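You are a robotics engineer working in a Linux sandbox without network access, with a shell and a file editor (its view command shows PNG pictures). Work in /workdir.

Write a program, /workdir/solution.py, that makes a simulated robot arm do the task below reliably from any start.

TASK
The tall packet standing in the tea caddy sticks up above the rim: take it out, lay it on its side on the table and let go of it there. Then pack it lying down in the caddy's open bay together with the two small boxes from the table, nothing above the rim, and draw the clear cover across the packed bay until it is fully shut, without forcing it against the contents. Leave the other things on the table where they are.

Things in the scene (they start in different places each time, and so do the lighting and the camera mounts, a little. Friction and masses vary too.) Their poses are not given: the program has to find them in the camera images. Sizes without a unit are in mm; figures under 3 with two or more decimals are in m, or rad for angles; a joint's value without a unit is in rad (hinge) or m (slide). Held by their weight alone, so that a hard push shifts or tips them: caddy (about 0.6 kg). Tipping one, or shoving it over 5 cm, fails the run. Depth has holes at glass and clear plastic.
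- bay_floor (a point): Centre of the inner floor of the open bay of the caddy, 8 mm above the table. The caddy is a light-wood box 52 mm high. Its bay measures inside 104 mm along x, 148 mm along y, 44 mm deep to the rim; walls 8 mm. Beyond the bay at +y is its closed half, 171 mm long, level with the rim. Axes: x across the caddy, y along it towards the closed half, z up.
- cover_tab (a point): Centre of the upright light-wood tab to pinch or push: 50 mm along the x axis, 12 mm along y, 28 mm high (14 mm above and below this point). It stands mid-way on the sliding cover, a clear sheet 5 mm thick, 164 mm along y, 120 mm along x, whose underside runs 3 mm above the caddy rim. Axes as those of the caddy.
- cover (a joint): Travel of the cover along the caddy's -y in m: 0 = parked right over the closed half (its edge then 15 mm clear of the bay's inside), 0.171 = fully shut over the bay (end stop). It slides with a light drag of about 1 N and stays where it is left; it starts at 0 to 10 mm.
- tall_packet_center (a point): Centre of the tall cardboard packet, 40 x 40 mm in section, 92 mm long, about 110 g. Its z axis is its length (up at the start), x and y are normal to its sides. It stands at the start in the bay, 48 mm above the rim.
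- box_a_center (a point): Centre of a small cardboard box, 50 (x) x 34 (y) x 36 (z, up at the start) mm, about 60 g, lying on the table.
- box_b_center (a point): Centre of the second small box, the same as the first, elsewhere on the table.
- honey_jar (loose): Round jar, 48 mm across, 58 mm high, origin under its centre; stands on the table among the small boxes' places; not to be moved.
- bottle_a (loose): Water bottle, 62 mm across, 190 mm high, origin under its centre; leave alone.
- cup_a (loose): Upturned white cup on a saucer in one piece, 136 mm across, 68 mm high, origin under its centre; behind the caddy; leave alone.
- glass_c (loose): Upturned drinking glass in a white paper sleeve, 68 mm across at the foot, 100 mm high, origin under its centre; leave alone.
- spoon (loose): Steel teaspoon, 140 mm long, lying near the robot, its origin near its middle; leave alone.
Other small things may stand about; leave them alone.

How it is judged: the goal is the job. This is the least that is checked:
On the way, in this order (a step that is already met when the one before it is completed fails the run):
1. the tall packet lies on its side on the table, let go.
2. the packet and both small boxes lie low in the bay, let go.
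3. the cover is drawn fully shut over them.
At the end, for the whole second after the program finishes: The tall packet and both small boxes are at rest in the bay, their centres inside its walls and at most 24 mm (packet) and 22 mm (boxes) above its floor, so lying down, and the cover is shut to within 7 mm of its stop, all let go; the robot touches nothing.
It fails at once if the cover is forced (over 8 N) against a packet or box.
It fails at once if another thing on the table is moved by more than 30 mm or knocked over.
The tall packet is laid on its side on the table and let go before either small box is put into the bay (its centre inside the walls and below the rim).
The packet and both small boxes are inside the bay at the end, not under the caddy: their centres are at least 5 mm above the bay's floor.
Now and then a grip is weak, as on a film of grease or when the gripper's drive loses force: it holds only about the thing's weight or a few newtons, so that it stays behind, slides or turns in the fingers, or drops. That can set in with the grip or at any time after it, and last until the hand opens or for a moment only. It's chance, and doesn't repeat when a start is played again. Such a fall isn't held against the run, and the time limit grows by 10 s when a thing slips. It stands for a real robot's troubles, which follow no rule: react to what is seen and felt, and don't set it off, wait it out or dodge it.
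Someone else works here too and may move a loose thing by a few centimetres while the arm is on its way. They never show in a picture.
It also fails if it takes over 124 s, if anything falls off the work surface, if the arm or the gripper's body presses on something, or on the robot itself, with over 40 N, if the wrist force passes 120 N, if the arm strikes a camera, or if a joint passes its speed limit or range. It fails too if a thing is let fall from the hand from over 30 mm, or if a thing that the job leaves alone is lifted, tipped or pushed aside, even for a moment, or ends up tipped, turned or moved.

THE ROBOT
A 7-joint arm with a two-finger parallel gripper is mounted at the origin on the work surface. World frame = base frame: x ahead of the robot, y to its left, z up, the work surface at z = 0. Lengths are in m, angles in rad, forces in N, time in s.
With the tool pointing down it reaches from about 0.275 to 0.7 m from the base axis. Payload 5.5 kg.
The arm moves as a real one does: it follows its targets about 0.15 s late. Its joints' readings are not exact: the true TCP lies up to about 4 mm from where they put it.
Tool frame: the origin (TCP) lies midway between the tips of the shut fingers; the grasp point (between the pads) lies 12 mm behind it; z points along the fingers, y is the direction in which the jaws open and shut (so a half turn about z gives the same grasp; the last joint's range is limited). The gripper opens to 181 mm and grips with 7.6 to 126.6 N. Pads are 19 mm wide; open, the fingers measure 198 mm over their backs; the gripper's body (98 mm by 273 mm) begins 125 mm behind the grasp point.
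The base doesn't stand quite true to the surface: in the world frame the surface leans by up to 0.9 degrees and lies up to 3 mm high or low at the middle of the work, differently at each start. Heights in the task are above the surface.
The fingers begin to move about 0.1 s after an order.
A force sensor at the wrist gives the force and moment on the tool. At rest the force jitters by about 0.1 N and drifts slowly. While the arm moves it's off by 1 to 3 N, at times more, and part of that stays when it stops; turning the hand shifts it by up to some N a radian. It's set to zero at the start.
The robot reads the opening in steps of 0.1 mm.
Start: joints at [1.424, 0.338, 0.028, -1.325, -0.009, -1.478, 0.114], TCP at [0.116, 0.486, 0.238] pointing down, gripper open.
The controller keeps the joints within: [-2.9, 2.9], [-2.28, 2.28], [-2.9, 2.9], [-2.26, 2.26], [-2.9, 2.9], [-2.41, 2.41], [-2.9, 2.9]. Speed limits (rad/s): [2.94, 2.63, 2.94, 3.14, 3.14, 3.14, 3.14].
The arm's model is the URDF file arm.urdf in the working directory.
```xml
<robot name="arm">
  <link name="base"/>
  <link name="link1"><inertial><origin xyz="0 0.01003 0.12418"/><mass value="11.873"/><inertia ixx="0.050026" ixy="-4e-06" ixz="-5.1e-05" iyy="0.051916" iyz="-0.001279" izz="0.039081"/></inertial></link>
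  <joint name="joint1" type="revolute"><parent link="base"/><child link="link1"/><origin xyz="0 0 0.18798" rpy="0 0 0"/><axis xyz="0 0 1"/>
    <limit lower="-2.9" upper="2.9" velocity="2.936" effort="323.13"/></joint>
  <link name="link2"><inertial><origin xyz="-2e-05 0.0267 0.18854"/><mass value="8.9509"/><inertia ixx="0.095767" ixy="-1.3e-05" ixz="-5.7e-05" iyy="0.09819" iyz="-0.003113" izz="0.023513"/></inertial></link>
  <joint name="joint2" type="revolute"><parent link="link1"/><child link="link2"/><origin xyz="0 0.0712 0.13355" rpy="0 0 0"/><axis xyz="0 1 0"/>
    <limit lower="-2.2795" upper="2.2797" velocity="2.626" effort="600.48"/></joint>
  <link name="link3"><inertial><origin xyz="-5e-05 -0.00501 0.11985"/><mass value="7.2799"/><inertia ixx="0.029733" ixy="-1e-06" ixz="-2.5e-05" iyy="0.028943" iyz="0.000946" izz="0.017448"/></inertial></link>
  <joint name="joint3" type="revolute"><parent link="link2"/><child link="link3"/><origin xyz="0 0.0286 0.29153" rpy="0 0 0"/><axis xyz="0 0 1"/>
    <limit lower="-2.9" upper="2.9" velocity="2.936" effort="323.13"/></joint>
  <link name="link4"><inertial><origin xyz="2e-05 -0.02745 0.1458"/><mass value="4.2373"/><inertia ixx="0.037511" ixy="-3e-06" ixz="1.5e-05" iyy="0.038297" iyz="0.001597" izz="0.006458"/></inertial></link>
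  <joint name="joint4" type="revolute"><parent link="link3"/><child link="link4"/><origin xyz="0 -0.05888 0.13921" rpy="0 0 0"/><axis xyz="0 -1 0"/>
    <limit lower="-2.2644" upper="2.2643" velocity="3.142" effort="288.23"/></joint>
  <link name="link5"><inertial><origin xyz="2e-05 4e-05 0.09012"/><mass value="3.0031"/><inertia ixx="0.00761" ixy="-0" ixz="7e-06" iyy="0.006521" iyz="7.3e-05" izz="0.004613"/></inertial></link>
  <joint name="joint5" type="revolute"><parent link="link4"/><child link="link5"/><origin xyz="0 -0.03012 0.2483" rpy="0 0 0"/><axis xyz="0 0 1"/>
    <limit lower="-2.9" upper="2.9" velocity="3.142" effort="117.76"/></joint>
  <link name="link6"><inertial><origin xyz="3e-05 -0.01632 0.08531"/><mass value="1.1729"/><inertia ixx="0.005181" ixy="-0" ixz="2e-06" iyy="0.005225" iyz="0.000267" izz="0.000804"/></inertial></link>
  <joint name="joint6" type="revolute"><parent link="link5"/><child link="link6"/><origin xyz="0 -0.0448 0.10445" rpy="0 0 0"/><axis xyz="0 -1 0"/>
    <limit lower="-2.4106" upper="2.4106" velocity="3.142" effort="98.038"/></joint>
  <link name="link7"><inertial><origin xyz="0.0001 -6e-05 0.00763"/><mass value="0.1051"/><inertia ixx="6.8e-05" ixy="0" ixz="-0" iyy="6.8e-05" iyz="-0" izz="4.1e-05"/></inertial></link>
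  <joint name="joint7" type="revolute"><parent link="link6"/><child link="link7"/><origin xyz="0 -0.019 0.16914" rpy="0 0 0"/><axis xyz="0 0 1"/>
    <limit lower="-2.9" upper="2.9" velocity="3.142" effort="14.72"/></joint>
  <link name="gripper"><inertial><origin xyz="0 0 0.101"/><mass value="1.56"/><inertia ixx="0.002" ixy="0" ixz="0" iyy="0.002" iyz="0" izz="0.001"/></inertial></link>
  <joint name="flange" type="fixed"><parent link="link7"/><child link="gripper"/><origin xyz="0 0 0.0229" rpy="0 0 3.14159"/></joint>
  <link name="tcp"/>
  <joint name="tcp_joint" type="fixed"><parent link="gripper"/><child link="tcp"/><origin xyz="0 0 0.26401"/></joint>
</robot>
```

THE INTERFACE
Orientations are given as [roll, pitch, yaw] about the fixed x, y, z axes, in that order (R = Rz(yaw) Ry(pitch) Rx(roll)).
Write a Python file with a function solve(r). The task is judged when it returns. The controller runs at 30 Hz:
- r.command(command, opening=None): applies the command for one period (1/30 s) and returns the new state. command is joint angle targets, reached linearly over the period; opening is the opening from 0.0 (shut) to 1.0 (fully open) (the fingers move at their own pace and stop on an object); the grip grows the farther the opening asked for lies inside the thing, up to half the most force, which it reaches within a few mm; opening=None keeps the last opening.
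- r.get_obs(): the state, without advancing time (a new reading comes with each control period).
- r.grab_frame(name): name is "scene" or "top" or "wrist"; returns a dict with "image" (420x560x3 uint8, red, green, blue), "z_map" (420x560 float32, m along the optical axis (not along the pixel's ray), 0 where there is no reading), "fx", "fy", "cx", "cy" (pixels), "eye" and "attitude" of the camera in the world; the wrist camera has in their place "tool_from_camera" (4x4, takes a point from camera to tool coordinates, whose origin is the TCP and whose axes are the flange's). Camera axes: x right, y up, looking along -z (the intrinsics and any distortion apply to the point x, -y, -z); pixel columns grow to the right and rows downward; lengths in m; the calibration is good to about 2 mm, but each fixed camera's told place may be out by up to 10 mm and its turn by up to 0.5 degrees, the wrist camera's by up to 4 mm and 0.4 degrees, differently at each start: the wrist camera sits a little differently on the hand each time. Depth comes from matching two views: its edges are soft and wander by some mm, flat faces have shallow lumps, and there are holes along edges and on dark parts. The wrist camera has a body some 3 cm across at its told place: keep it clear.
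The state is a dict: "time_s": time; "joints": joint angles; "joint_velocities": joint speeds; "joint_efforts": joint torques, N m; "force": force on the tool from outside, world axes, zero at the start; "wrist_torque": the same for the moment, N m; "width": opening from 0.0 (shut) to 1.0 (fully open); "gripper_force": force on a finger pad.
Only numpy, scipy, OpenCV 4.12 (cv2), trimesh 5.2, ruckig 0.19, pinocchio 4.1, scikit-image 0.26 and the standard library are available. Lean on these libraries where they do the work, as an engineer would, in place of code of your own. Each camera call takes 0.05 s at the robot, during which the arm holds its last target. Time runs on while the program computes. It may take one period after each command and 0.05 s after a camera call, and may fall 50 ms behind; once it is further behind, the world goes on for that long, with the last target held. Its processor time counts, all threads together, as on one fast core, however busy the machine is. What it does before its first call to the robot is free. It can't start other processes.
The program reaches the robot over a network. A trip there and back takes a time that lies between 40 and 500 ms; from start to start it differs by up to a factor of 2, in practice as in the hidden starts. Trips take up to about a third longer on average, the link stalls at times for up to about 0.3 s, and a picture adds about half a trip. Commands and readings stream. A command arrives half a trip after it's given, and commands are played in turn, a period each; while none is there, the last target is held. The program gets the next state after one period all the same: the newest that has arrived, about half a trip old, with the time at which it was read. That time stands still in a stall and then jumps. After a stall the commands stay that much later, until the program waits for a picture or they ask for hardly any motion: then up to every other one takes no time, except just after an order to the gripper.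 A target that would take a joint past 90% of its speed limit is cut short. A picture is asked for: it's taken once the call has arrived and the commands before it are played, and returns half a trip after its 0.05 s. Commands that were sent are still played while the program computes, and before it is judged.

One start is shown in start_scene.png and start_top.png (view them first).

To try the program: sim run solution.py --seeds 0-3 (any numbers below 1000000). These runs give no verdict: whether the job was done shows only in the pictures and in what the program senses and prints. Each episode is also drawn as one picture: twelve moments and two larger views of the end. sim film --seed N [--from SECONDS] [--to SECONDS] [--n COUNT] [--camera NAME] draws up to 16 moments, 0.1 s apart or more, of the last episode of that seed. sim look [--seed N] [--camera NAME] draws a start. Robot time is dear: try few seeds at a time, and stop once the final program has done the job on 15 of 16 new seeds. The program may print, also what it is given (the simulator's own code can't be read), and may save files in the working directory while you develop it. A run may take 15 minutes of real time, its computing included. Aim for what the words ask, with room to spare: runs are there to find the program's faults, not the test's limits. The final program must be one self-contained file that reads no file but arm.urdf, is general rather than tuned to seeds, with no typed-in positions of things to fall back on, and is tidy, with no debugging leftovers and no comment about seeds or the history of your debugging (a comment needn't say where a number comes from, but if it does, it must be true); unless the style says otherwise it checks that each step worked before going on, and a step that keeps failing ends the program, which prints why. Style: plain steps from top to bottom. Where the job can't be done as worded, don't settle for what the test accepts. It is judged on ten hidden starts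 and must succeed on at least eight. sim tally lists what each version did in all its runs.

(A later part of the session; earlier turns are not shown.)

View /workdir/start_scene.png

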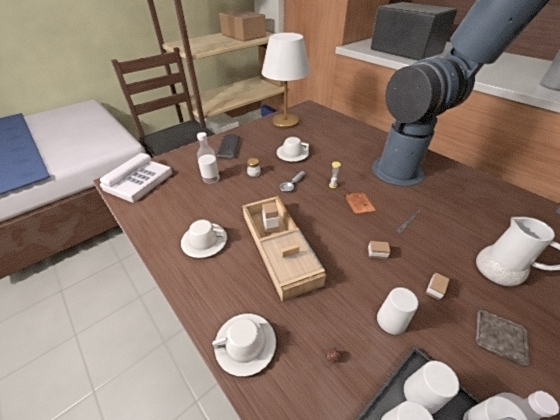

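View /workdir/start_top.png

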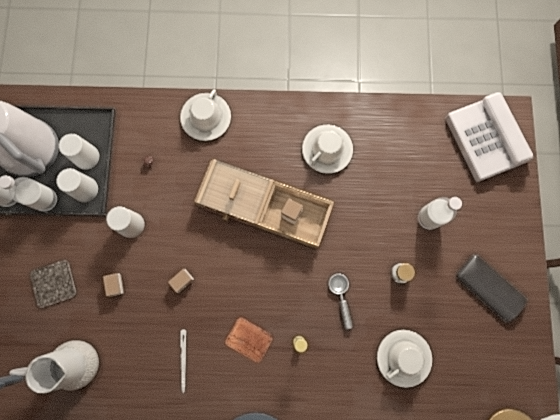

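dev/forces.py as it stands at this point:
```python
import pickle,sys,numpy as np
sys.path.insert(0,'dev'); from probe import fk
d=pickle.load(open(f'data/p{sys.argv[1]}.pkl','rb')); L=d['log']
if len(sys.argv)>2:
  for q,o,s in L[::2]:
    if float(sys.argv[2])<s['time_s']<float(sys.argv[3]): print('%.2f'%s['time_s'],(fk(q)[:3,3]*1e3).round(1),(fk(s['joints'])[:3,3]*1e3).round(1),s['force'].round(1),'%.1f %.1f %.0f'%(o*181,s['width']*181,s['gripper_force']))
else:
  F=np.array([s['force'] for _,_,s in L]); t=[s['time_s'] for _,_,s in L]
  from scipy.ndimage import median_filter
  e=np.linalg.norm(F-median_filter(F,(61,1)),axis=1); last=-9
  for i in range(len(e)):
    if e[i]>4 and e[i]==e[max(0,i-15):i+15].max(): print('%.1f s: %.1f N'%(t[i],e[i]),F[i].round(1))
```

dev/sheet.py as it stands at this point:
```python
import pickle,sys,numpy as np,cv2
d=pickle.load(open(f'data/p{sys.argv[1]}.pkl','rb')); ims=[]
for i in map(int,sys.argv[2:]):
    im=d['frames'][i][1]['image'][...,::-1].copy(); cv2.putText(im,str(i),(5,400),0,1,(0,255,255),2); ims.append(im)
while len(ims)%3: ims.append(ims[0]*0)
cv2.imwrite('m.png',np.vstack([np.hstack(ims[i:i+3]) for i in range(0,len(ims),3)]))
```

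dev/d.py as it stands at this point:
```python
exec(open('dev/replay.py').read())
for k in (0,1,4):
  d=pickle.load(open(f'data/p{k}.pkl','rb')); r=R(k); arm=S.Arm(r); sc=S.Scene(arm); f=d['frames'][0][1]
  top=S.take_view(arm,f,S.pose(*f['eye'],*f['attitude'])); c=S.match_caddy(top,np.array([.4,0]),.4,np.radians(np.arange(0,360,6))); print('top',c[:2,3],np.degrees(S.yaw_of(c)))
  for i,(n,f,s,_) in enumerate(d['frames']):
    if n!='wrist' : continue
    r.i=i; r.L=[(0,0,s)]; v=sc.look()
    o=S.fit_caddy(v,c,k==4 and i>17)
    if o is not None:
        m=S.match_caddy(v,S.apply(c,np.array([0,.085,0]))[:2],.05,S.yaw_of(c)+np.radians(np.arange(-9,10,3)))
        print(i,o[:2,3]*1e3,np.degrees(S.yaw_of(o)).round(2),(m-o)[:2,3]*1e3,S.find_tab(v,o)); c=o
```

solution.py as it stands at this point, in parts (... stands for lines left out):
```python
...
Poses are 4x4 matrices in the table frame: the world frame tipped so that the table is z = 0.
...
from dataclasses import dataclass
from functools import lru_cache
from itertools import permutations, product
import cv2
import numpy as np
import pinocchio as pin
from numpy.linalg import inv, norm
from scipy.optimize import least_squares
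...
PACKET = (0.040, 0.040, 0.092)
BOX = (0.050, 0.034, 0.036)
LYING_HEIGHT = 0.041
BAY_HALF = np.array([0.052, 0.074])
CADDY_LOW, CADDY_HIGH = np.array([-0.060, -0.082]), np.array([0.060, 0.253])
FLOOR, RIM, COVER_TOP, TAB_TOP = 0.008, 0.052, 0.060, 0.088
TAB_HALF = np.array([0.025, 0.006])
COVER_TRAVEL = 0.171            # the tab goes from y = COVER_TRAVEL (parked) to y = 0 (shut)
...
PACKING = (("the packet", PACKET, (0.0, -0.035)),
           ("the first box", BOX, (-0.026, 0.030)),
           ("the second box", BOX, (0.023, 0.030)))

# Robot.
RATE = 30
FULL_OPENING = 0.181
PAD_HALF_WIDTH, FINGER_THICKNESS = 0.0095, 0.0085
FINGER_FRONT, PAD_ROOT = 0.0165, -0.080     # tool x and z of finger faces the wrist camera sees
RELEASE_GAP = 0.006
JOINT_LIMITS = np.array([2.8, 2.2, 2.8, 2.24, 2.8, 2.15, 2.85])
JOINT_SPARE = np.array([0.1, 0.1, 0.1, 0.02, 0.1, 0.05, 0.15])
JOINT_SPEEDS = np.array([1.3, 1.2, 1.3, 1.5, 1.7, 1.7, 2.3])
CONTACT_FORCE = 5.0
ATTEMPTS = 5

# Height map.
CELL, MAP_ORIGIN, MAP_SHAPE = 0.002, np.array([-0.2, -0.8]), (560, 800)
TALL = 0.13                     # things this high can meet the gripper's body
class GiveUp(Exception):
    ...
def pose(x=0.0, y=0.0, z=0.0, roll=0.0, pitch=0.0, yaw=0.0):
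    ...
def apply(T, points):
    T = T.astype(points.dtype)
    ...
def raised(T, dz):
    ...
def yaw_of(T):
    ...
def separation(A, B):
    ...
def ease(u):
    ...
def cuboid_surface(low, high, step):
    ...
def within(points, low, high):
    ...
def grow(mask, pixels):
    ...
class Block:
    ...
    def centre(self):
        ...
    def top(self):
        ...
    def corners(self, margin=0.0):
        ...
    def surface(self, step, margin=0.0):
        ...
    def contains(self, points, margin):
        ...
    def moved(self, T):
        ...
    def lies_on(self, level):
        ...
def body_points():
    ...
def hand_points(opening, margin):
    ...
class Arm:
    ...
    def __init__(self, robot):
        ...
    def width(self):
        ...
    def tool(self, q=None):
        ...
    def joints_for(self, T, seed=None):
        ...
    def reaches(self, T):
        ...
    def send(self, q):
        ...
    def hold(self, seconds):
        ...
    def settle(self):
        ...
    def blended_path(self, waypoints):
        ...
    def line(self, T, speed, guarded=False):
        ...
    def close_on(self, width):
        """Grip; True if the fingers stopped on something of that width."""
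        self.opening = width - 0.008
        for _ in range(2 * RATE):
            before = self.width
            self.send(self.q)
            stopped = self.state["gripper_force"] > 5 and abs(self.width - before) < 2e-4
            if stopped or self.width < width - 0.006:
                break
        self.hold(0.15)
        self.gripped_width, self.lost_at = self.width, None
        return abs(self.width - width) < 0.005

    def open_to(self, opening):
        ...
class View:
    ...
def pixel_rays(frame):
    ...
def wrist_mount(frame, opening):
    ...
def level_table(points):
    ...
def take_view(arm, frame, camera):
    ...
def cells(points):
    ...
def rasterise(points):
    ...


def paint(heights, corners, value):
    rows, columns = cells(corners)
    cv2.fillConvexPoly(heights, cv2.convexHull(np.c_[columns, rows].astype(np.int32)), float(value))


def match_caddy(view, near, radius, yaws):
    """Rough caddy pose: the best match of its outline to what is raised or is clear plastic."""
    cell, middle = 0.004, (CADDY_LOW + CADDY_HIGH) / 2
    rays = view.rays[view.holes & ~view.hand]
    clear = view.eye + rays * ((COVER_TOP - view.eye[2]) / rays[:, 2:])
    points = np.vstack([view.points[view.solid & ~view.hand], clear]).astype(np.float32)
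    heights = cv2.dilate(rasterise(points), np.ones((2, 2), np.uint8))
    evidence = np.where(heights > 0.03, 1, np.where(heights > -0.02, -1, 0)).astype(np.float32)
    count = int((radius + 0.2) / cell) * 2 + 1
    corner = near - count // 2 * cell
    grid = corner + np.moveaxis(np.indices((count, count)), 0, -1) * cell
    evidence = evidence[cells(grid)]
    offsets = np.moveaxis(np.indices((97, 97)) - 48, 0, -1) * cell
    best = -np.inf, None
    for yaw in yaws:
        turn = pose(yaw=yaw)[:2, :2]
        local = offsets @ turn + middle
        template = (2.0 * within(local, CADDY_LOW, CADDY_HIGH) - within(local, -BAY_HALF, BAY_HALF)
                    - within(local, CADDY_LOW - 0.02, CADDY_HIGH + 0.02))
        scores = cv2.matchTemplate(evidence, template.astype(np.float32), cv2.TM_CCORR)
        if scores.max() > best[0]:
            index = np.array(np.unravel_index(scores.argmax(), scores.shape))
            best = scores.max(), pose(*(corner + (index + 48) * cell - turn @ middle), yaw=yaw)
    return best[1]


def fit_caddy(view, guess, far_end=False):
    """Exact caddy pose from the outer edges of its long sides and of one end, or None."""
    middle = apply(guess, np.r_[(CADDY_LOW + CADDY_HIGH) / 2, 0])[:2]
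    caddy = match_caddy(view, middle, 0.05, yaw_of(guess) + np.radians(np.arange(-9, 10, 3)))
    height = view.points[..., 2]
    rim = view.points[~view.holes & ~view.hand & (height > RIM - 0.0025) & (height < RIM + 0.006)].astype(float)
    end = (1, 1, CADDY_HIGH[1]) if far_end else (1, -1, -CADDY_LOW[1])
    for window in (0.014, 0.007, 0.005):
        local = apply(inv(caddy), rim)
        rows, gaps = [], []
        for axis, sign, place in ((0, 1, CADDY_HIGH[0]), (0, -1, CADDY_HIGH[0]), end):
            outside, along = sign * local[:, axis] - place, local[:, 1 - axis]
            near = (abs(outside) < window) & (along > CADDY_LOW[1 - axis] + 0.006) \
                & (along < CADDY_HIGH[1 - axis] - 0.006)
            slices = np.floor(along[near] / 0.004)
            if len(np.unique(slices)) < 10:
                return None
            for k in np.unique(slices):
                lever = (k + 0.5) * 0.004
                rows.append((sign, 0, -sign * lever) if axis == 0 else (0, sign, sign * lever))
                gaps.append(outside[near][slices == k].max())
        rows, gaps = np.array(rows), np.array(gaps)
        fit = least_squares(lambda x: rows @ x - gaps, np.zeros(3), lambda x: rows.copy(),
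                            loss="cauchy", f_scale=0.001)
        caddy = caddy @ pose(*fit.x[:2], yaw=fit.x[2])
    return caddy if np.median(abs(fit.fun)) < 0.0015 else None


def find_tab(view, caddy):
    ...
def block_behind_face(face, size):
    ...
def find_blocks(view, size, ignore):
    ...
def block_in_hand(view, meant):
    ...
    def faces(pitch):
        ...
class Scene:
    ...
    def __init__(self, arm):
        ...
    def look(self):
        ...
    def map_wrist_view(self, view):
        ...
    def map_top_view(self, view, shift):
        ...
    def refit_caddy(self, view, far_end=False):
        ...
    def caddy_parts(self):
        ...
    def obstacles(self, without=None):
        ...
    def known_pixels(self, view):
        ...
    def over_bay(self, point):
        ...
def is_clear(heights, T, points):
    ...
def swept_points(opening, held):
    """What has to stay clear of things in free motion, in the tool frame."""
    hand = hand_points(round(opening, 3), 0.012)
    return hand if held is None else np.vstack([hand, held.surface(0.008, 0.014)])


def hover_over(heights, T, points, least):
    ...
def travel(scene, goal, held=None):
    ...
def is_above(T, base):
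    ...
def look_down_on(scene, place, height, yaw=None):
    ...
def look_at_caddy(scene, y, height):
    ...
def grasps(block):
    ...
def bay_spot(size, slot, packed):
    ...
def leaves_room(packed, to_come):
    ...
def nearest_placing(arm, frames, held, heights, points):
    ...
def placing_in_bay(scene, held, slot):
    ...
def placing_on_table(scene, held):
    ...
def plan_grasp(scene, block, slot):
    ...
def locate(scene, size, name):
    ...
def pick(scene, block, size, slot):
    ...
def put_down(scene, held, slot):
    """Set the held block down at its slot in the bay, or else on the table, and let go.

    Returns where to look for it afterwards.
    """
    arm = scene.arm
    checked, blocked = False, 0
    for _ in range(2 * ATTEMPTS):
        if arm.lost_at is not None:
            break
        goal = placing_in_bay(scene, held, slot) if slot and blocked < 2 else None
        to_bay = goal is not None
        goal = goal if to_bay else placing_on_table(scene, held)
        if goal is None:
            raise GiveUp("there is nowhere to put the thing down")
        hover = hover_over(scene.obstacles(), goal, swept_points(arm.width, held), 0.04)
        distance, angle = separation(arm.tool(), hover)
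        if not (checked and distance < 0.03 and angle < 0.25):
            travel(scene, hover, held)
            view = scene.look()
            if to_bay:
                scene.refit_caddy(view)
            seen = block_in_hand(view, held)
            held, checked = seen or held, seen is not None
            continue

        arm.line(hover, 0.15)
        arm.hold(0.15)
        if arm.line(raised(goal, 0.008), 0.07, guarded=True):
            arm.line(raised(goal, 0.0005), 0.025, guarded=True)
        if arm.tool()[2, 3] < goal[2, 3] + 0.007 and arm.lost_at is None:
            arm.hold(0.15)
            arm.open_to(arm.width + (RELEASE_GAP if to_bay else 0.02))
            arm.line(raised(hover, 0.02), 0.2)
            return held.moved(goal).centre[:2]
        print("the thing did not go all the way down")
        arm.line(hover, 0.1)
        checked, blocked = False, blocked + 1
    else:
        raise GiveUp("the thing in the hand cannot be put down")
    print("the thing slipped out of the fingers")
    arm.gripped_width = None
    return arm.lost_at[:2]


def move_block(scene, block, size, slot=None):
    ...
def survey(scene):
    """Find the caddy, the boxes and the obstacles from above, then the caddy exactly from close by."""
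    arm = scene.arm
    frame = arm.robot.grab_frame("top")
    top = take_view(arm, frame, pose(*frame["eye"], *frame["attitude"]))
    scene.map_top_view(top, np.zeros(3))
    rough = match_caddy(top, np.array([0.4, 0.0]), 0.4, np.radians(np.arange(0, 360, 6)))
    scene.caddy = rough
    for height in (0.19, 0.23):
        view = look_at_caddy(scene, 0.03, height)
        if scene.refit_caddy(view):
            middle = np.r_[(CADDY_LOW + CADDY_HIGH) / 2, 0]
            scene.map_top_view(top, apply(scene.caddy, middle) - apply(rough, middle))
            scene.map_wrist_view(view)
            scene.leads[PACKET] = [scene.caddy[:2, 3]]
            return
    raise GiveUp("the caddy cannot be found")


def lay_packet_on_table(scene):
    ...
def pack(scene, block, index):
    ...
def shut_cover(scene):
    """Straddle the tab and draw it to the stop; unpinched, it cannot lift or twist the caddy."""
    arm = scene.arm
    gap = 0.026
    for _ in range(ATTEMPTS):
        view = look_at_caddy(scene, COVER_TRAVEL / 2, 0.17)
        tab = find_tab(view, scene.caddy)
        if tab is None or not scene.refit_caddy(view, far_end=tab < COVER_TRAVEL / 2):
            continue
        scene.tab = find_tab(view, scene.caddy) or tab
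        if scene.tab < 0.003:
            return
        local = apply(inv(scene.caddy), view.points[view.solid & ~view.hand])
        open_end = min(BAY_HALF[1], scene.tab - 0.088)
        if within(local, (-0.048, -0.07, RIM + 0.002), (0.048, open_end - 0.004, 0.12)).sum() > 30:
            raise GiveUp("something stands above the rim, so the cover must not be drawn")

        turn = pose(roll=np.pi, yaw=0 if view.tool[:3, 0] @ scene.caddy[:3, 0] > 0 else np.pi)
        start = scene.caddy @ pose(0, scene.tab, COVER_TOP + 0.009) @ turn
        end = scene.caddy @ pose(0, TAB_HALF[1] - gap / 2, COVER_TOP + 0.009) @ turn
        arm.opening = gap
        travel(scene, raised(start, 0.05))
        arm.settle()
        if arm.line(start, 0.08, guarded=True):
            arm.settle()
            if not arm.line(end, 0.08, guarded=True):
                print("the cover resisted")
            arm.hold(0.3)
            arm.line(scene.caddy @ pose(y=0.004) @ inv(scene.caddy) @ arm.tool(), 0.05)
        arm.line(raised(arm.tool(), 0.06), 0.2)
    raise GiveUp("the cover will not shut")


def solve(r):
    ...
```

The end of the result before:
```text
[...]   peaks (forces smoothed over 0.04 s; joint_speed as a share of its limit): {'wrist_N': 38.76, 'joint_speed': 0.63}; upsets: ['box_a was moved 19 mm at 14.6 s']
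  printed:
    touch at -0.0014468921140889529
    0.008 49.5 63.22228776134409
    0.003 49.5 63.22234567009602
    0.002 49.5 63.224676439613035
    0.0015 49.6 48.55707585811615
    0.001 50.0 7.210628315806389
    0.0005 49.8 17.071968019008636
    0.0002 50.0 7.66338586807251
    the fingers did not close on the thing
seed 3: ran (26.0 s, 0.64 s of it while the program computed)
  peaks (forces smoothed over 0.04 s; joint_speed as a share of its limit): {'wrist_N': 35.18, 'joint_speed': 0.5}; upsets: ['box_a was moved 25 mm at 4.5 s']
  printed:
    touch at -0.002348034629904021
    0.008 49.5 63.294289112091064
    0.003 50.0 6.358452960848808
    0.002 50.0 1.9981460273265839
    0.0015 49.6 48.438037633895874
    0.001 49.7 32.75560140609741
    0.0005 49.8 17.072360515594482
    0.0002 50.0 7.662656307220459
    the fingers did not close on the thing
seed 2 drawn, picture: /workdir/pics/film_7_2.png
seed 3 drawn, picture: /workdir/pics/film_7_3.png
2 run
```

```bash
cd /workdir; python - <<'E'
s=open('solution.py').read()
def rep(a,b):
    global s
    assert a in s,a
    s=s.replace(a,b)
rep("np.vstack([view.points[view.solid & ~view.hand], clear])","np.vstack([view.points[~view.holes & ~view.hand], clear])")
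rep('''    height = view.points[..., 2]
    rim = view.points[~view.holes & ~view.hand & (height > RIM - 0.0025) & (height < RIM + 0.006)].astype(float)
''','''    rim = view.points[~view.holes & ~view.hand & (abs(view.points[..., 2] - RIM) < 0.006)].astype(float)
''')
rep('''def match_caddy(view, near, radius, yaws):
    """Rough caddy pose: the best match of its outline to what is raised or is clear plastic."""''','''def match_caddy(view, near, radius, yaws, level):
    """Rough caddy pose: the best match of its outline to what is above the level or is clear plastic."""''')
rep("heights > 0.03, 1,","heights > level, 1,")
rep("np.arange(-9, 10, 3)))","np.arange(-9, 10, 3)), RIM - 0.006)")
rep("np.arange(0, 360, 6)))","np.arange(0, 360, 6)), 0.03)")
rep("(0.014, 0.007, 0.005)","(0.012, 0.007, 0.005)")
rep('''RELEASE_GAP = 0.006
''','''FIRM_SQUEEZE, LIGHT_SQUEEZE = 0.008, 0.0003   # how far inside the thing the fingers are sent
RELEASE_GAP, RELEASE_HEIGHT = 0.006, 0.0025
''')
rep("self.opening = width - 0.008","self.opening = width - FIRM_SQUEEZE")
rep('''    """What has to stay clear of things in free motion, in the tool frame."""
    hand = hand_points(round(opening, 3), 0.012)
    return hand if held is None else np.vstack([hand, held.surface(0.008, 0.014)])
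''','''    """What has to stay clear in free motion, in the tool frame: a held block may swing on the pads."""
    hand = hand_points(round(opening, 3), 0.012)
    if held is None:
        return hand
    pivot = pose(z=-0.012)
    block = apply(inv(pivot), held.surface(0.012, 0.008))
    return np.vstack([hand] + [apply(pivot @ pose(pitch=swing), block) for swing in np.linspace(0, np.pi, 8)[:-1]]
                     + [apply(pivot @ pose(pitch=-swing), block) for swing in np.linspace(0, np.pi, 8)[1:4]])
''')
rep('''    return np.vstack([hand] + [apply(pivot @ pose(pitch=swing), block) for swing in np.linspace(0, np.pi, 8)[:-1]]
                     + [apply(pivot @ pose(pitch=-swing), block) for swing in np.linspace(0, np.pi, 8)[1:4]])
''','''    swings = np.radians(np.arange(-90, 91, 22.5))
    return np.vstack([hand] + [apply(pivot @ pose(pitch=swing), block) for swing in swings])
''')
rep('''            seen = block_in_hand(view, held)
            held, checked = seen or held, seen is not None
            continue

        arm.line(hover, 0.15)
        arm.hold(0.15)
        if arm.line(raised(goal, 0.008), 0.07, guarded=True):
            arm.line(raised(goal, 0.0005), 0.025, guarded=True)
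        if arm.tool()[2, 3] < goal[2, 3] + 0.007 and arm.lost_at is None:
            arm.hold(0.15)
''','''            held, checked = block_in_hand(view, held) or held, True
            continue

        # Held lightly, a block that meets something gives way in the fingers.
        arm.opening = arm.width - LIGHT_SQUEEZE
        arm.line(hover, 0.15)
        arm.hold(0.15)
        arm.line(raised(goal, RELEASE_HEIGHT), 0.07, guarded=True)
        if arm.tool()[2, 3] < goal[2, 3] + 0.012:
            arm.hold(0.2)
''')
rep('''        print("the thing did not go all the way down")
''','''        print("the thing did not go all the way down")
        arm.opening = arm.gripped_width - FIRM_SQUEEZE
''')
rep("TAB_HALF[1] - gap / 2, COVER","TAB_HALF[1] - gap / 2 - 0.001, COVER")
open('solution.py','w').write(s)
E
sed -i 's/np.arange(0,360,6)));/np.arange(0,360,6)),.03);/; s/np.arange(-9,10,3)))/np.arange(-9,10,3)),.046)/' dev/d.py; python dev/d.py; sim run dev/wrap.py --seeds 1-4
```

```text
top [ 0.6176 -0.1093] -18.000000000000014
5 [ 607.6299 -103.379 ] -19.68 [1.7946 1.5882] 0.16136125206947327
6 [ 607.0122 -104.1263] -19.31 [0.4494 0.2765] 0.16139440834522248
8 [ 606.9686 -105.6634] -18.63 [-0.1218  1.0652] None
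top [ 0.5929 -0.009 ] 6.000000000000001
5 [599.3146 -22.1031] 5.68 [1.6748 0.5743] 0.1641186198592186
6 [599.1633 -22.9187] 5.63 [0.2008 0.318 ] None
8 [599.4063 -23.9018] 5.56 [-0.1939  0.4855] None
10 [600.3281 -23.3114] 5.68 [-0.8734 -1.0881] None
top [ 0.6176 -0.1093] -18.000000000000014
1 [ 606.7558 -103.6119] -19.39 [-1.5508 -0.6848] 0.16110366821289063
2 [ 606.6535 -103.8198] -19.46 [-0.0637 -0.2637] 0.16118054240942004
7 [ 607.2201 -105.8875] -19.37 [ 3.2668 -2.4037] None
8 [ 605.2623 -103.4989] -19.48 [ 1.792  -2.8603] 0.16101881265640258
11 [ 607.8468 -105.3145] -19.55 [ 1.2487 -2.6558] 0.1617661416530609
12 [ 607.3102 -103.5469] -19.41 [ 0.3693 -2.2388] 0.16118202984333038
15 [ 608.0127 -106.4314] -19.53 [ 3.1313 -1.587 ] 0.16199553549289702
16 [ 605.5099 -104.0412] -19.27 [ 2.3357 -2.8615] 0.16096168637275696
17 [ 607.5093 -104.2474] -19.46 [ 1.8356 -0.2658] 0.16148430585861206
18 [ 606.4354 -103.7615] -19.44 [ 0.9073 -0.9573] 0.030206633508205415
19 [ 607.14   -102.6125] -19.36 [3.129  2.3794] 0.00137735053896904
seed 1: ran (79.98 s, 1.73 s of it while the program computed)
  peaks (forces smoothed over 0.04 s; joint_speed as a share of its limit): {'wrist_N': 37.37, 'joint_speed': 0.72}
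  printed:
       3.2    wrist_mount [ 2.6476  3.164  -0.304 ]
       3.3    fit_caddy [598.3 -23.2] 5.8
       4.5    fit_caddy [597.7 -24.2] 5.9
       4.5    find_blocks f2 [593.4 -32.1  53.9] cad[-5.1 -7.4] yaw81 sz[40. 40. 92.] nz1.00
       4.5    plan_grasp [ 0.04  0.71 -0.71] open 0.08 [0.092 0.04  0.04 ]
       6.9    find_blocks f3 [594.1 -35.3  54. ] cad[ -4.8 -10.6] yaw83 sz[40. 40. 92.] nz1.00
       6.9    plan_grasp [ 0.02  0.71 -0.71] open 0.08 [0.092 0.04  0.04 ]
       8.9    close_on True 39.5 F63
      12.9    block_in_hand f4 d[ 1.1 -0.   0.3] ang 0.5 [0.092 0.04  0.04 ]
      18.8    find_blocks f5 [437.7 -17.7  20. ] cad[-158.5   22.9] yaw-5 sz[40. 92. 40.] nz1.00
      18.8 the packet lies on the table
      18.8    plan_grasp [-0. -0. -1.] open 0.08 [0.092 0.04  0.04 ]
      20.9    find_blocks f6 [438.6 -19.5  19.9] cad[-157.8   21. ] yaw84 sz[92. 40. 40.] nz1.00
      20.9    plan_grasp [-0.  0. -1.] open 0.08 [0.092 0.04  0.04 ]
      22.9    close_on True 39.5 F63
      26.1    fit_caddy [599.2 -23.8] 5.7
      26.1    block_in_hand f7 d[-0.4 -0.   0. ] ang 0.0 [0.092 0.04  0.04 ]
      30.9    fit_caddy [597.2 -23.1] 5.6
      30.9    find_blocks f8 [600.8 -58.3  28.1] cad[  0.2 -35.3] yaw2 sz[92. 40. 40.] nz1.00
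      30.9 the packet lies in the bay
      32.8    find_blocks f9 [ 432.9 -367.    18. ] cad[-196.8 -326.3] yaw1 sz[50. 34. 36.] nz1.00
      32.8    plan_grasp [ 0. -0. -1.] open 0.074 [0.05  0.034 0.036]
      34.5    find_blocks f10 [ 433.5 -365.6   17.9] cad[-196. -325.] yaw2 sz[50. 34. 36.] nz1.00
      34.5    plan_grasp [ 0. -0. -1.] open 0.074 [0.05  0.034 0.036]
      36.6    close_on True 33.4 F63
      39.5    fit_caddy [599.2 -24.4] 5.6
      39.5    block_in_hand f11 d[-0.5  0.  -1.3] ang 0.0 [0.05  0.034 0.036]
      44.2    fit_caddy [598.3 -22.9] 5.9
      44.3    find_blocks f12 [576.3   4.   26. ] cad[-19.1  29.1] yaw-2 sz[50. 34. 36.] nz1.00
      44.3 the first box lies in the bay
      46.1    find_blocks f13 [383.6 339.8  17.9] cad[-176.1  382.9] yaw76 sz[34. 50. 36.] nz1.00
      46.2    plan_grasp [-0. -0. -1.] open 0.074 [0.05  0.034 0.036]
      47.8    find_blocks f14 [385.3 340.1  18. ] cad[-174.4  383.1] yaw76 sz[34. 50. 36.] nz1.00
      47.9    plan_grasp [-0. -0. -1.] open 0.074 [0.05  0.034 0.036]
      50.1    close_on True 33.4 F63
      53.1    block_in_hand f15 d[ 0.9 -0.   1.6] ang 1.0 [0.05  0.034 0.036]
      57.4    find_blocks f16 [459.8 -98.4  18. ] cad[-145.6  -60.8] yaw22 sz[34. 50. 36.] nz1.00
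      57.4    plan_grasp [ 0. -0. -1.] open 0.09 [0.034 0.05  0.036]
      58.9    find_blocks f17 [458.5 -98.   18. ] cad[-146.9  -60.2] yaw24 sz[34. 50. 36.] nz1.00
      58.9    plan_grasp [ 0. -0. -1.] open 0.09 [0.034 0.05  0.036]
      61.0    close_on True 49.5 F63
      63.3    fit_caddy none
      63.3    block_in_hand f18 d[ 1.5  0.  -1.4] ang 0.5 [0.034 0.05  0.036]
      68.2    fit_caddy [596.8 -23.7] 5.5
      68.2    find_blocks f19 [620.7  10.3  25.9] cad[27.1 31.6] yaw0 sz[34. 50. 36.] nz1.00
      68.2 the second box lies in the bay
      69.4    fit_caddy [599.7 -23.6] 5.6
      78.5    fit_caddy [597.7 -22.9] 5.7
      78.5 the cover is shut, -0.4 mm from its stop
      78.5 saved 8
seed 2: ran (72.38 s, 2.08 s of it while the program computed)
  peaks (forces smoothed over 0.04 s; joint_speed as a share of its limit): {'wrist_N': 18.54, 'joint_speed': 0.68}; upsets: ['box_a was moved 19 mm at 33.8 s']
  printed:
       4.0    wrist_mount [ 4.197  -0.0368 -0.4429]
       4.1    fit_caddy [ 584.2 -101.9] -17.8
       5.5    fit_caddy [ 583.4 -102.5] -17.8
       5.5    find_blocks f2 [592.2 -93.5  53.5] cad[ 5.7 11.3] yaw49 sz[40. 40. 92.] nz1.00
       5.5    plan_grasp [ 0.37 -0.6  -0.71] open 0.08 [0.092 0.04  0.04 ]
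       8.3    find_blocks f3 [590.2 -92.5  53.7] cad[ 3.4 11.6] yaw51 sz[40. 40. 92.] nz1.00
       8.3    plan_grasp [ 0.38 -0.59 -0.71] open 0.08 [0.092 0.04  0.04 ]
      10.5    close_on True 39.5 F63
      14.2    block_in_hand f4 d[ 1.4 -0.   0.6] ang 0.5 [0.092 0.04  0.04 ]
      20.3    find_blocks f5 [438.3 -60.3  19.8] cad[-151.    -4.2] yaw107 sz[92. 40. 40.] nz1.00
      20.3 the packet lies on the table
      20.3    plan_grasp [-0.  0. -1.] open 0.08 [0.092 0.04  0.04 ]
      22.3    find_blocks f6 [437.8 -60.9  19.8] cad[-151.3   -4.9] yaw107 sz[92. 40. 40.] nz1.00
      22.3    plan_grasp [-0.  0. -1.] open 0.08 [0.092 0.04  0.04 ]
      24.5    close_on True 39.5 F63
      27.4    fit_caddy [ 587.4 -103.5] -17.6
      27.4    block_in_hand f7 d[-0.7 -0.   0.3] ang 0.0 [0.092 0.04  0.04 ]
      32.6    fit_caddy [ 583.1 -102.2] -17.4
      32.6    find_blocks f8 [ 574.9 -137.1   27.8] cad[  2.6 -35.8] yaw90 sz[40. 92. 40.] nz1.00
      32.6 the packet lies in the bay
      34.8    find_blocks f9 [429.2 190.5  17.8] cad[-234.2  233.5] yaw44 sz[34. 50. 36.] nz1.00 | [428.2 355.   17.7] cad[-284.3  390.2] yaw41 sz[50. 34. 36.] nz1.00
      34.8    plan_grasp [ 0.  0. -1.] open 0.09 [0.034 0.05  0.036]
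      36.8    find_blocks f10 [427.  357.1  17.8] cad[-286.   391.8] yaw39 sz[50. 34. 36.] nz1.00
      36.9    plan_grasp [ 0.  0. -1.] open 0.09 [0.034 0.05  0.036]
      39.1    close_on True 49.5 F63
      42.1    fit_caddy [ 582.9 -104. ] -18.1
      42.1    block_in_hand f11 d[-0.4 -0.   0.3] ang 0.5 [0.034 0.05  0.036]
      46.7    fit_caddy [ 585.  -102.1] -17.7
      46.7    find_blocks f12 [566.4 -68.1  25.8] cad[-28.1  26.7] yaw94 sz[50. 34. 36.] nz1.00
      46.7 the first box lies in the bay
      48.6    find_blocks f13 [428.2 188.4  17.8] cad[-237.8  229. ] yaw46 sz[34. 50. 36.] nz1.00
      48.6    plan_grasp [ 0. -0. -1.] open 0.09 [0.034 0.05  0.036]
      50.0    find_blocks f14 [431.2 188.   17.8] cad[-234.8  229.5] yaw45 sz[34. 50. 36.] nz1.00
      50.0    plan_grasp [ 0. -0. -1.] open 0.09 [0.034 0.05  0.036]
      52.2    close_on True 49.5 F63
      55.0    fit_caddy [ 585.9 -103.2] -17.7
      55.0    block_in_hand f15 d[-1.2 -0.   0.9] ang 0.5 [0.034 0.05  0.036]
      60.1    fit_caddy [ 583.7 -102.5] -17.7
      60.1    find_blocks f16 [614.9 -82.3  25.8] cad[23.6 28.8] yaw90 sz[50. 34. 36.] nz1.00
      60.1 the second box lies in the bay
      61.5    fit_caddy [ 584.3 -102.9] -17.6
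      70.8    fit_caddy [ 583.2 -104. ] -17.8
      70.8 the cover is shut, 1.0 mm from its stop
      70.8 saved 7
seed 3: ran (69.03 s, 1.49 s of it while the program computed)
  peaks (forces smoothed over 0.04 s; joint_speed as a share of its limit): {'wrist_N': 3.95, 'joint_speed': 0.71}; upsets: ['box_a was moved 25 mm at 6.6 s']
  printed:
       3.4    wrist_mount [1.0911 0.4765 1.2636]
       3.5    fit_caddy [ 573.3 -108.1] -4.4
       4.8    fit_caddy [ 572.3 -107.7] -4.6
       4.8    find_blocks f2 [ 559.5 -114.4   53.7] cad[-12.2  -7.7] yaw59 sz[40. 40. 92.] nz1.00
       4.8    plan_grasp [ 0.41  0.57 -0.71] open 0.08 [0.092 0.04  0.04 ]
       7.2    find_blocks f3 [ 558.2 -116.8   53.8] cad[-13.3 -10.2] yaw60 sz[40. 40. 92.] nz1.00
       7.2    plan_grasp [ 0.4   0.58 -0.71] open 0.08 [0.092 0.04  0.04 ]
       9.3    close_on True 39.5 F63
      13.2    block_in_hand f4 d[ 0.7  0.  -0.2] ang 0.5 [0.092 0.04  0.04 ]
      19.3    find_blocks f5 [418.8 -77.5  19.9] cad[-155.4   17.9] yaw66 sz[92. 40. 40.] nz1.00
      19.3 the packet lies on the table
      19.3    plan_grasp [ 0. -0. -1.] open 0.08 [0.092 0.04  0.04 ]
      21.1    find_blocks f6 [418.4 -76.8  19.9] cad[-155.8   18.5] yaw65 sz[92. 40. 40.] nz1.00
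      21.1    plan_grasp [ 0. -0. -1.] open 0.08 [0.092 0.04  0.04 ]
      23.3    close_on True 39.5 F63
      25.9    fit_caddy [ 574.8 -109. ] -4.3
      25.9    block_in_hand f7 d[-0.4  0.  -0.4] ang 0.0 [0.092 0.04  0.04 ]
      30.8    fit_caddy [ 572.  -108.1] -4.4
      30.9    find_blocks f8 [ 570.2 -142.    28. ] cad[  0.8 -34. ] yaw90 sz[40. 92. 40.] nz1.00
      30.9 the packet lies in the bay
      32.5    find_blocks f9 [ 434.  -340.4   17.9] cad[-119.8 -242.2] yaw9 sz[50. 34. 36.] nz1.00
      32.5    plan_grasp [-0. -0. -1.] open 0.09 [0.034 0.05  0.036]
      34.1    find_blocks f10 [ 431.  -339.5   17.8] cad[-122.8 -241.5] yaw5 sz[50. 34. 36.] nz1.00
      34.1    plan_grasp [-0. -0. -1.] open 0.09 [0.034 0.05  0.036]
      36.3    close_on True 49.7 F63
      38.9    fit_caddy [ 574.5 -110. ] -4.5
      38.9    block_in_hand f11 d[ 2.6  0.  -1.8] ang 0.5 [0.034 0.05  0.036]
      43.7    fit_caddy [ 573.8 -108.4] -4.4
      43.7    find_blocks f12 [550.9 -77.1  25.9] cad[-25.2  29.4] yaw91 sz[50. 34. 36.] nz1.00
      43.7 the first box lies in the bay
      45.9    find_blocks f13 [391.5 353.4  17.7] cad[-217.2  446.5] yaw87 sz[50. 34. 36.] nz1.00
      45.9    plan_grasp [-0. -0. -1.] open 0.09 [0.034 0.05  0.036]
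      47.6    find_blocks f14 [394.5 352.6  17.8] cad[-214.2  445.8] yaw86 sz[50. 34. 36.] nz1.00
      47.6    plan_grasp [-0. -0. -1.] open 0.09 [0.034 0.05  0.036]
      49.7    close_on True 49.5 F63
      52.7    fit_caddy none
      52.7    block_in_hand f15 d[-0.8  0.  -0.1] ang 0.0 [0.034 0.05  0.036]
      57.2    fit_caddy [ 571.3 -108.1] -4.4
      57.2    find_blocks f16 [596.4 -78.9  25.8] cad[22.8 31.1] yaw93 sz[50. 34. 36.] nz1.00
      57.2 the second box lies in the bay
      58.5    fit_caddy [ 574.1 -109. ] -4.4
      67.5    fit_caddy [ 571.8 -108.3] -4.4
      67.5 the cover is shut, -0.2 mm from its stop
      67.5 saved 5
seed 4: ran (69.43 s, 1.42 s of it while the program computed)
  peaks (forces smoothed over 0.04 s; joint_speed as a share of its limit): {'wrist_N': 4.83, 'joint_speed': 0.74}
  printed:
       3.4    wrist_mount [ 0.4915  0.6105 -4.3775]
       3.5    fit_caddy [624.5 -76.3] -17.3
       4.7    fit_caddy [624.2 -75.9] -17.5
       4.7    find_blocks f2 [626.1 -87.7  54.2] cad[  5.4 -10.7] yaw60 sz[40. 40. 92.] nz1.00
       4.7    plan_grasp [ 0.48 -0.52 -0.71] open 0.08 [0.092 0.04  0.04 ]
       7.2    find_blocks f3 [623.2 -89.8  54.3] cad[  3.2 -13.5] yaw62 sz[40. 40. 92.] nz1.00
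       7.2    plan_grasp [ 0.49 -0.51 -0.71] open 0.08 [0.092 0.04  0.04 ]
       9.3    close_on True 39.5 F63
      13.3    block_in_hand f4 d[ 2.4  0.  -0.6] ang 0.0 [0.092 0.04  0.04 ]
      18.9    find_blocks f5 [479.7 -17.6  20.2] cad[-155.3   12. ] yaw46 sz[40. 92. 40.] nz1.00
      18.9 the packet lies on the table
      18.9    plan_grasp [-0. -0. -1.] open 0.08 [0.092 0.04  0.04 ]
      20.7    find_blocks f6 [477.8 -20.   20.2] cad[-156.4    9.2] yaw46 sz[40. 92. 40.] nz1.00
      20.7    plan_grasp [-0. -0. -1.] open 0.08 [0.092 0.04  0.04 ]
      22.9    close_on True 39.5 F63
      25.6    fit_caddy [625.5 -77. ] -17.7
      25.6    block_in_hand f7 d[ 0.   0.  -2.2] ang 0.0 [0.092 0.04  0.04 ]
      30.4    fit_caddy [623.9 -75.9] -17.8
      30.4    find_blocks f8 [ 613.8 -110.2   28.3] cad[  0.9 -35.8] yaw90 sz[40. 92. 40.] nz1.00
      30.4 the packet lies in the bay
      32.3    find_blocks f9 [409.9 205.5  18.1] cad[-289.7  202.7] yaw105 sz[34. 50. 36.] nz1.00
      32.3    plan_grasp [ 0. -0. -1.] open 0.09 [0.034 0.05  0.036]
      34.2    find_blocks f10 [410.2 205.3  18. ] cad[-289.3  202.6] yaw104 sz[34. 50. 36.] nz1.00
      34.2    plan_grasp [ 0. -0. -1.] open 0.09 [0.034 0.05  0.036]
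      36.3    close_on True 49.5 F63
      39.1    fit_caddy [626.7 -77.3] -17.9
      39.1    block_in_hand f11 d[ 1.2  0.  -1.5] ang 0.0 [0.034 0.05  0.036]
      44.0    fit_caddy [624.4 -75.6] -17.9
      44.0    find_blocks f12 [610.2 -39.8  26. ] cad[-24.5  29.7] yaw87 sz[50. 34. 36.] nz1.00
      44.0 the first box lies in the bay
      45.7    find_blocks f13 [ 452.6 -334.6   18. ] cad[ -83.7 -299.4] yaw87 sz[34. 50. 36.] nz1.00
      45.7    plan_grasp [-0.  0. -1.] open 0.09 [0.034 0.05  0.036]
      47.5    find_blocks f14 [ 451.1 -336.7   18. ] cad[ -84.5 -301.8] yaw83 sz[34. 50. 36.] nz1.00
      47.5    plan_grasp [-0.  0. -1.] open 0.09 [0.034 0.05  0.036]
      49.8    close_on True 49.5 F63
      52.4    fit_caddy none
      52.4    block_in_hand f15 d[ 0.2  0.  -1.9] ang 0.5 [0.034 0.05  0.036]
      57.4    fit_caddy [621.6 -75.8] -17.6
      57.5    find_blocks f16 [650.5 -52.8  26.1] cad[20.6 30.7] yaw91 sz[50. 34. 36.] nz1.00
      57.5 the second box lies in the bay
      58.7    fit_caddy [625.4 -76.9] -17.7
      68.0    fit_caddy [625.4 -75.6] -17.5
      68.0 the cover is shut, -1.3 mm from its stop
      68.0 saved 6
seed 1 drawn, picture: /workdir/pics/film_11_1.png
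seed 2 drawn, picture: /workdir/pics/film_11_2.png
seed 3 drawn, picture: /workdir/pics/film_11_3.png
seed 4 drawn, picture: /workdir/pics/film_11_4.png
4 run
```

```bash
cd /workdir; for k in 8 7; do python dev/forces.py $k; done; cat > dev/d.py <<'E'
exec(open('dev/replay.py').read())
import cv2
r=R(8); pg=S.plan_grasp
def g(sc,b,slot):
    if r.i-1==14:
        H=sc.obstacles(without=b); h=cv2.applyColorMap(np.clip(H/.2*255,0,255).astype(np.uint8),cv2.COLORMAP_TURBO)
        for c,T,held in sorted(S.grasps(b),key=lambda o:o[0])[:14]:
            pts=S.hand_points(.064,.002); P=S.apply(T,pts); e=P[:,2]-H[S.cells(P)]
            print(round(c,2),held.size,e.min().round(3),P[e.argmin()],sc.arm.reaches(T) is not None,S.placing_in_bay(sc,held,slot) is not None)
        cv2.imwrite('m1.png',h[::-1,::-1])
    return pg(sc,b,slot)
S.plan_grasp=g; S.solve(r)
E
python dev/d.py; python dev/sheet.py 8 13 14 18; python -c "
import cv2,numpy as np
a=cv2.imread('m.png');b=cv2.imread('m1.png');cv2.imwrite('m.png',np.vstack([a,np.pad(b,((0,0),(0,880),(0,0)))]))"
```

View /workdir/m.png

```text
9.5 s: 4.5 N [-0.9  0.4 -5.8]
23.5 s: 4.2 N [-4.4  2.2 -3.9]
38.4 s: 4.5 N [-1.5  4.3  0.3]
45.0 s: 4.2 N [-1.3 -3.7 -1.7]
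66.0 s: 37.9 N [-12.7   4.6  36.2]
68.7 s: 4.0 N [-2.  -4.   0.6]
10.6 s: 11.3 N [-3.4  1.9 10.7]
19.3 s: 4.3 N [-1.3  3.2  2.4]
24.7 s: 19.2 N [-2.1  2.1 19.1]
33.6 s: 4.1 N [-0.4 -4.5 -0.7]
39.7 s: 4.3 N [-1.1 -0.5 -2.9]
41.2 s: 4.4 N [-0.6 -4.7  1.1]
53.6 s: 4.1 N [-3.4  2.3 -0.3]
the packet lies on the table
the packet lies in the bay
the first box lies in the bay
0.0 [0.034 0.05  0.036] -0.02 [0.2462 0.4212 0.133 ] True True
0.0 [0.034 0.05  0.036] -0.02 [0.2462 0.4212 0.133 ] True True
0.48 [0.05  0.034 0.036] 0.005 [0.3866 0.3076 0.006 ] True False
0.48 [0.05  0.034 0.036] 0.005 [0.3866 0.3076 0.006 ] True False
0.49 [0.05  0.034 0.036] 0.005 [0.3708 0.2992 0.006 ] True False
0.49 [0.05  0.034 0.036] 0.005 [0.3945 0.3012 0.006 ] True False
0.49 [0.05  0.034 0.036] 0.005 [0.3945 0.3012 0.006 ] True False
0.49 [0.05  0.034 0.036] 0.005 [0.3708 0.2992 0.006 ] True False
0.73 [0.034 0.05  0.036] 0.003 [0.3422 0.3388 0.0044] True False
0.73 [0.034 0.05  0.036] -0.038 [0.2493 0.4429 0.1121] True False
0.73 [0.034 0.05  0.036] -0.038 [0.2493 0.4429 0.1121] False False
0.73 [0.034 0.05  0.036] 0.003 [0.3422 0.3388 0.0044] True False
1.21 [0.05  0.034 0.036] 0.004 [0.3722 0.299  0.0044] True False
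1.21 [0.05  0.034 0.036] 0.004 [0.3881 0.3074 0.0044] True False
the second box lies in the bay
the cover is shut, -0.4 mm from its stop
```

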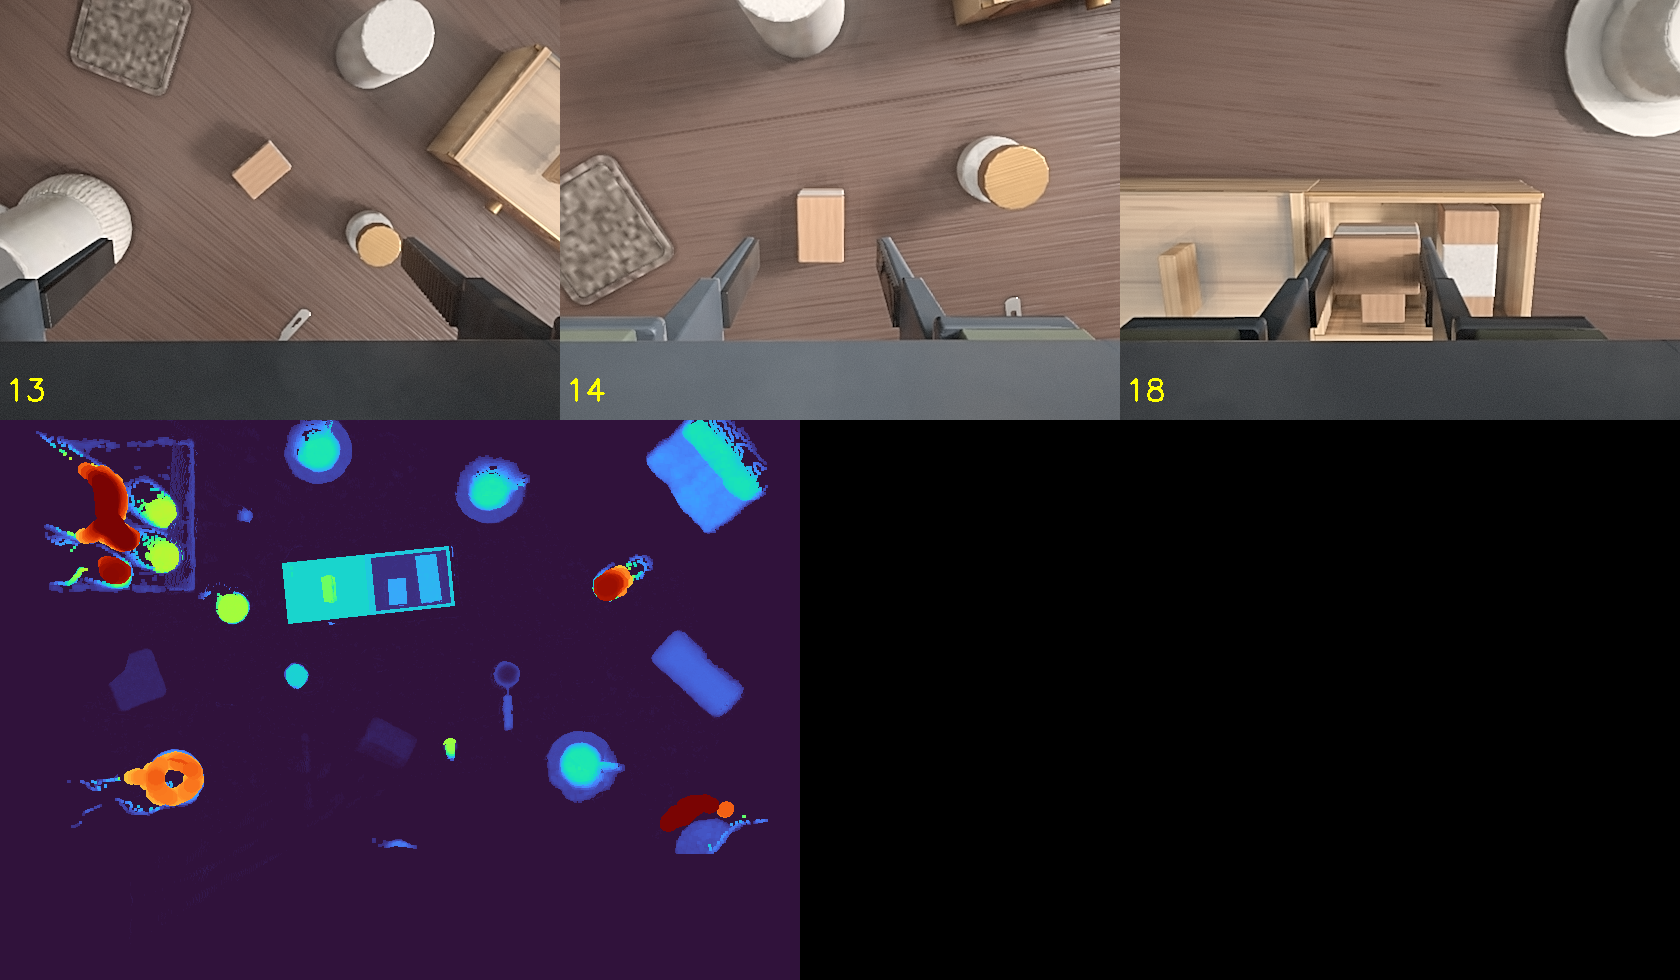

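```bash
cd /workdir; python dev/forces.py 8 64.6 66.6;python dev/forces.py 7 24.4 25
```

```text
64.67 [623.5   9.8  46.1] [624.9  10.3  74.9] [-2.2 -0.2 -0.5] 49.2 49.8 28
64.74 [623.5   9.8  41.7] [624.4  10.3  69.5] [-2.2  0.2 -0.4] 49.2 49.8 28
64.81 [623.4   9.8  37.6] [624.   10.3  64.7] [-2.5  0.1 -0. ] 49.2 49.8 28
64.88 [623.3   9.8  33.9] [623.8  10.3  60. ] [-2.1 -0.1 -0.3] 49.2 49.8 28
64.95 [623.3   9.8  30.5] [623.7  10.3  54.8] [-2.5 -0.3 -0.7] 49.2 49.8 28
65.02 [623.2   9.8  27.6] [623.6  10.4  50.2] [-2.7 -0.2 -0.9] 49.2 49.8 28
65.08 [623.2   9.8  25.2] [623.5  10.4  45.8] [-2.4 -0.5 -0.7] 49.2 49.8 28
65.15 [623.2   9.8  23.3] [623.4  10.4  41.5] [-2.3 -0.2 -0.8] 49.2 49.8 28
65.22 [623.2   9.8  22. ] [623.3  10.4  37.4] [-2.5  0.  -0.9] 49.2 49.8 28
65.26 [623.1   9.8  21.1] [623.3  10.4  35. ] [-2.6 -0.1 -0.5] 49.2 49.8 28
65.32 [623.1   9.8  20.5] [623.2  10.4  32. ] [-2.3  0.  -1. ] 49.2 49.8 28
65.40 [623.1   9.8  20.3] [623.1  10.4  28.2] [-2.2  0.  -0.9] 49.2 49.8 28
65.47 [623.1   9.8  20.3] [623.1  10.4  25.7] [-2.6  0.  -1.1] 49.2 49.8 28
65.55 [623.1   9.8  20.3] [623.1  10.4  23.4] [-2.7  0.1 -1.2] 49.2 49.8 28
65.61 [623.1   9.8  20.3] [623.1  10.4  22.2] [-2.4 -0.1 -0.7] 49.2 49.8 28
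65.66 [623.1   9.8  20.3] [623.2  10.5  21.9] [-7.4  4.6 34.4] 49.2 49.8 28
65.74 [623.1   9.8  20.3] [623.3  10.4  21.9] [-10.2   4.7  34.6] 55.8 49.8 28
65.78 [623.1   9.8  20.3] [623.2  10.4  21.9] [-10.2   4.5  34.4] 55.8 49.8 28
65.84 [623.1   9.8  20.3] [623.2  10.4  21.9] [-10.5   4.5  34.5] 55.8 49.8 28
65.95 [623.1   9.8  20.3] [623.3  10.4  21.9] [-12.6   4.5  36.2] 55.8 49.8 28
66.00 [623.1   9.8  20.3] [623.6  10.5  21.6] [-3.4  0.1 -1.8] 55.8 51.4 0
66.08 [623.1   9.8  20.3] [623.8  10.5  20.9] [-2.5 -0.2  0.8] 55.8 54.9 0
66.14 [623.1   9.8  20.7] [623.3  10.5  20.4] [-2.7  0.2 -0. ] 55.8 55.6 0
66.18 [623.2   9.8  23.1] [623.3  10.5  20.2] [-2.5 -0.2 -0. ] 55.8 55.8 0
66.22 [623.3   9.8  28.5] [623.2  10.5  20.2] [-2.4 -0.2  0.3] 55.8 55.8 0
66.28 [623.4   9.8  37. ] [623.2  10.5  20.2] [-2.7  0.2  0.3] 55.8 55.8 0
66.39 [623.6   9.8  48.1] [623.3  10.5  20.2] [-2.5 -0.2  0. ] 55.8 55.8 0
66.44 [623.8   9.8  60.8] [623.3  10.5  20.2] [-2.6 -0.1  0.2] 55.8 55.8 0
66.54 [624.    9.8  73.8] [622.6  10.1  20.2] [-1.   0.2  0.3] 55.8 55.8 0
24.48 [437.8 -61.1  12.4] [438.  -61.2  12.6] [-1.6  0.4  1.3] 32.0 39.5 63
24.54 [437.8 -61.1  12.4] [437.9 -61.2  12.6] [-1.5  0.6  1.5] 32.0 39.5 63
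24.58 [437.8 -61.1  13.3] [438.  -61.2  12.6] [-1.4  0.3  1.3] 32.0 39.5 63
24.65 [437.8 -61.1  18.5] [438.  -61.2  12.6] [-1.6  0.4  1.4] 32.0 39.5 63
24.68 [437.8 -61.3  28.2] [438.  -61.2  12.6] [-1.8  0.9  6.5] 32.0 39.5 63
24.74 [437.8 -61.4  40.5] [438.  -61.2  12.6] [-2.1  2.1 19.1] 32.0 39.5 63
24.80 [437.8 -61.6  51.9] [438.  -61.2  12.6] [-2.   2.1 18.6] 32.0 39.5 63
24.87 [437.8 -61.6  59.4] [437.9 -61.2  12.6] [-2.2  1.8 18.5] 32.0 39.5 63
```

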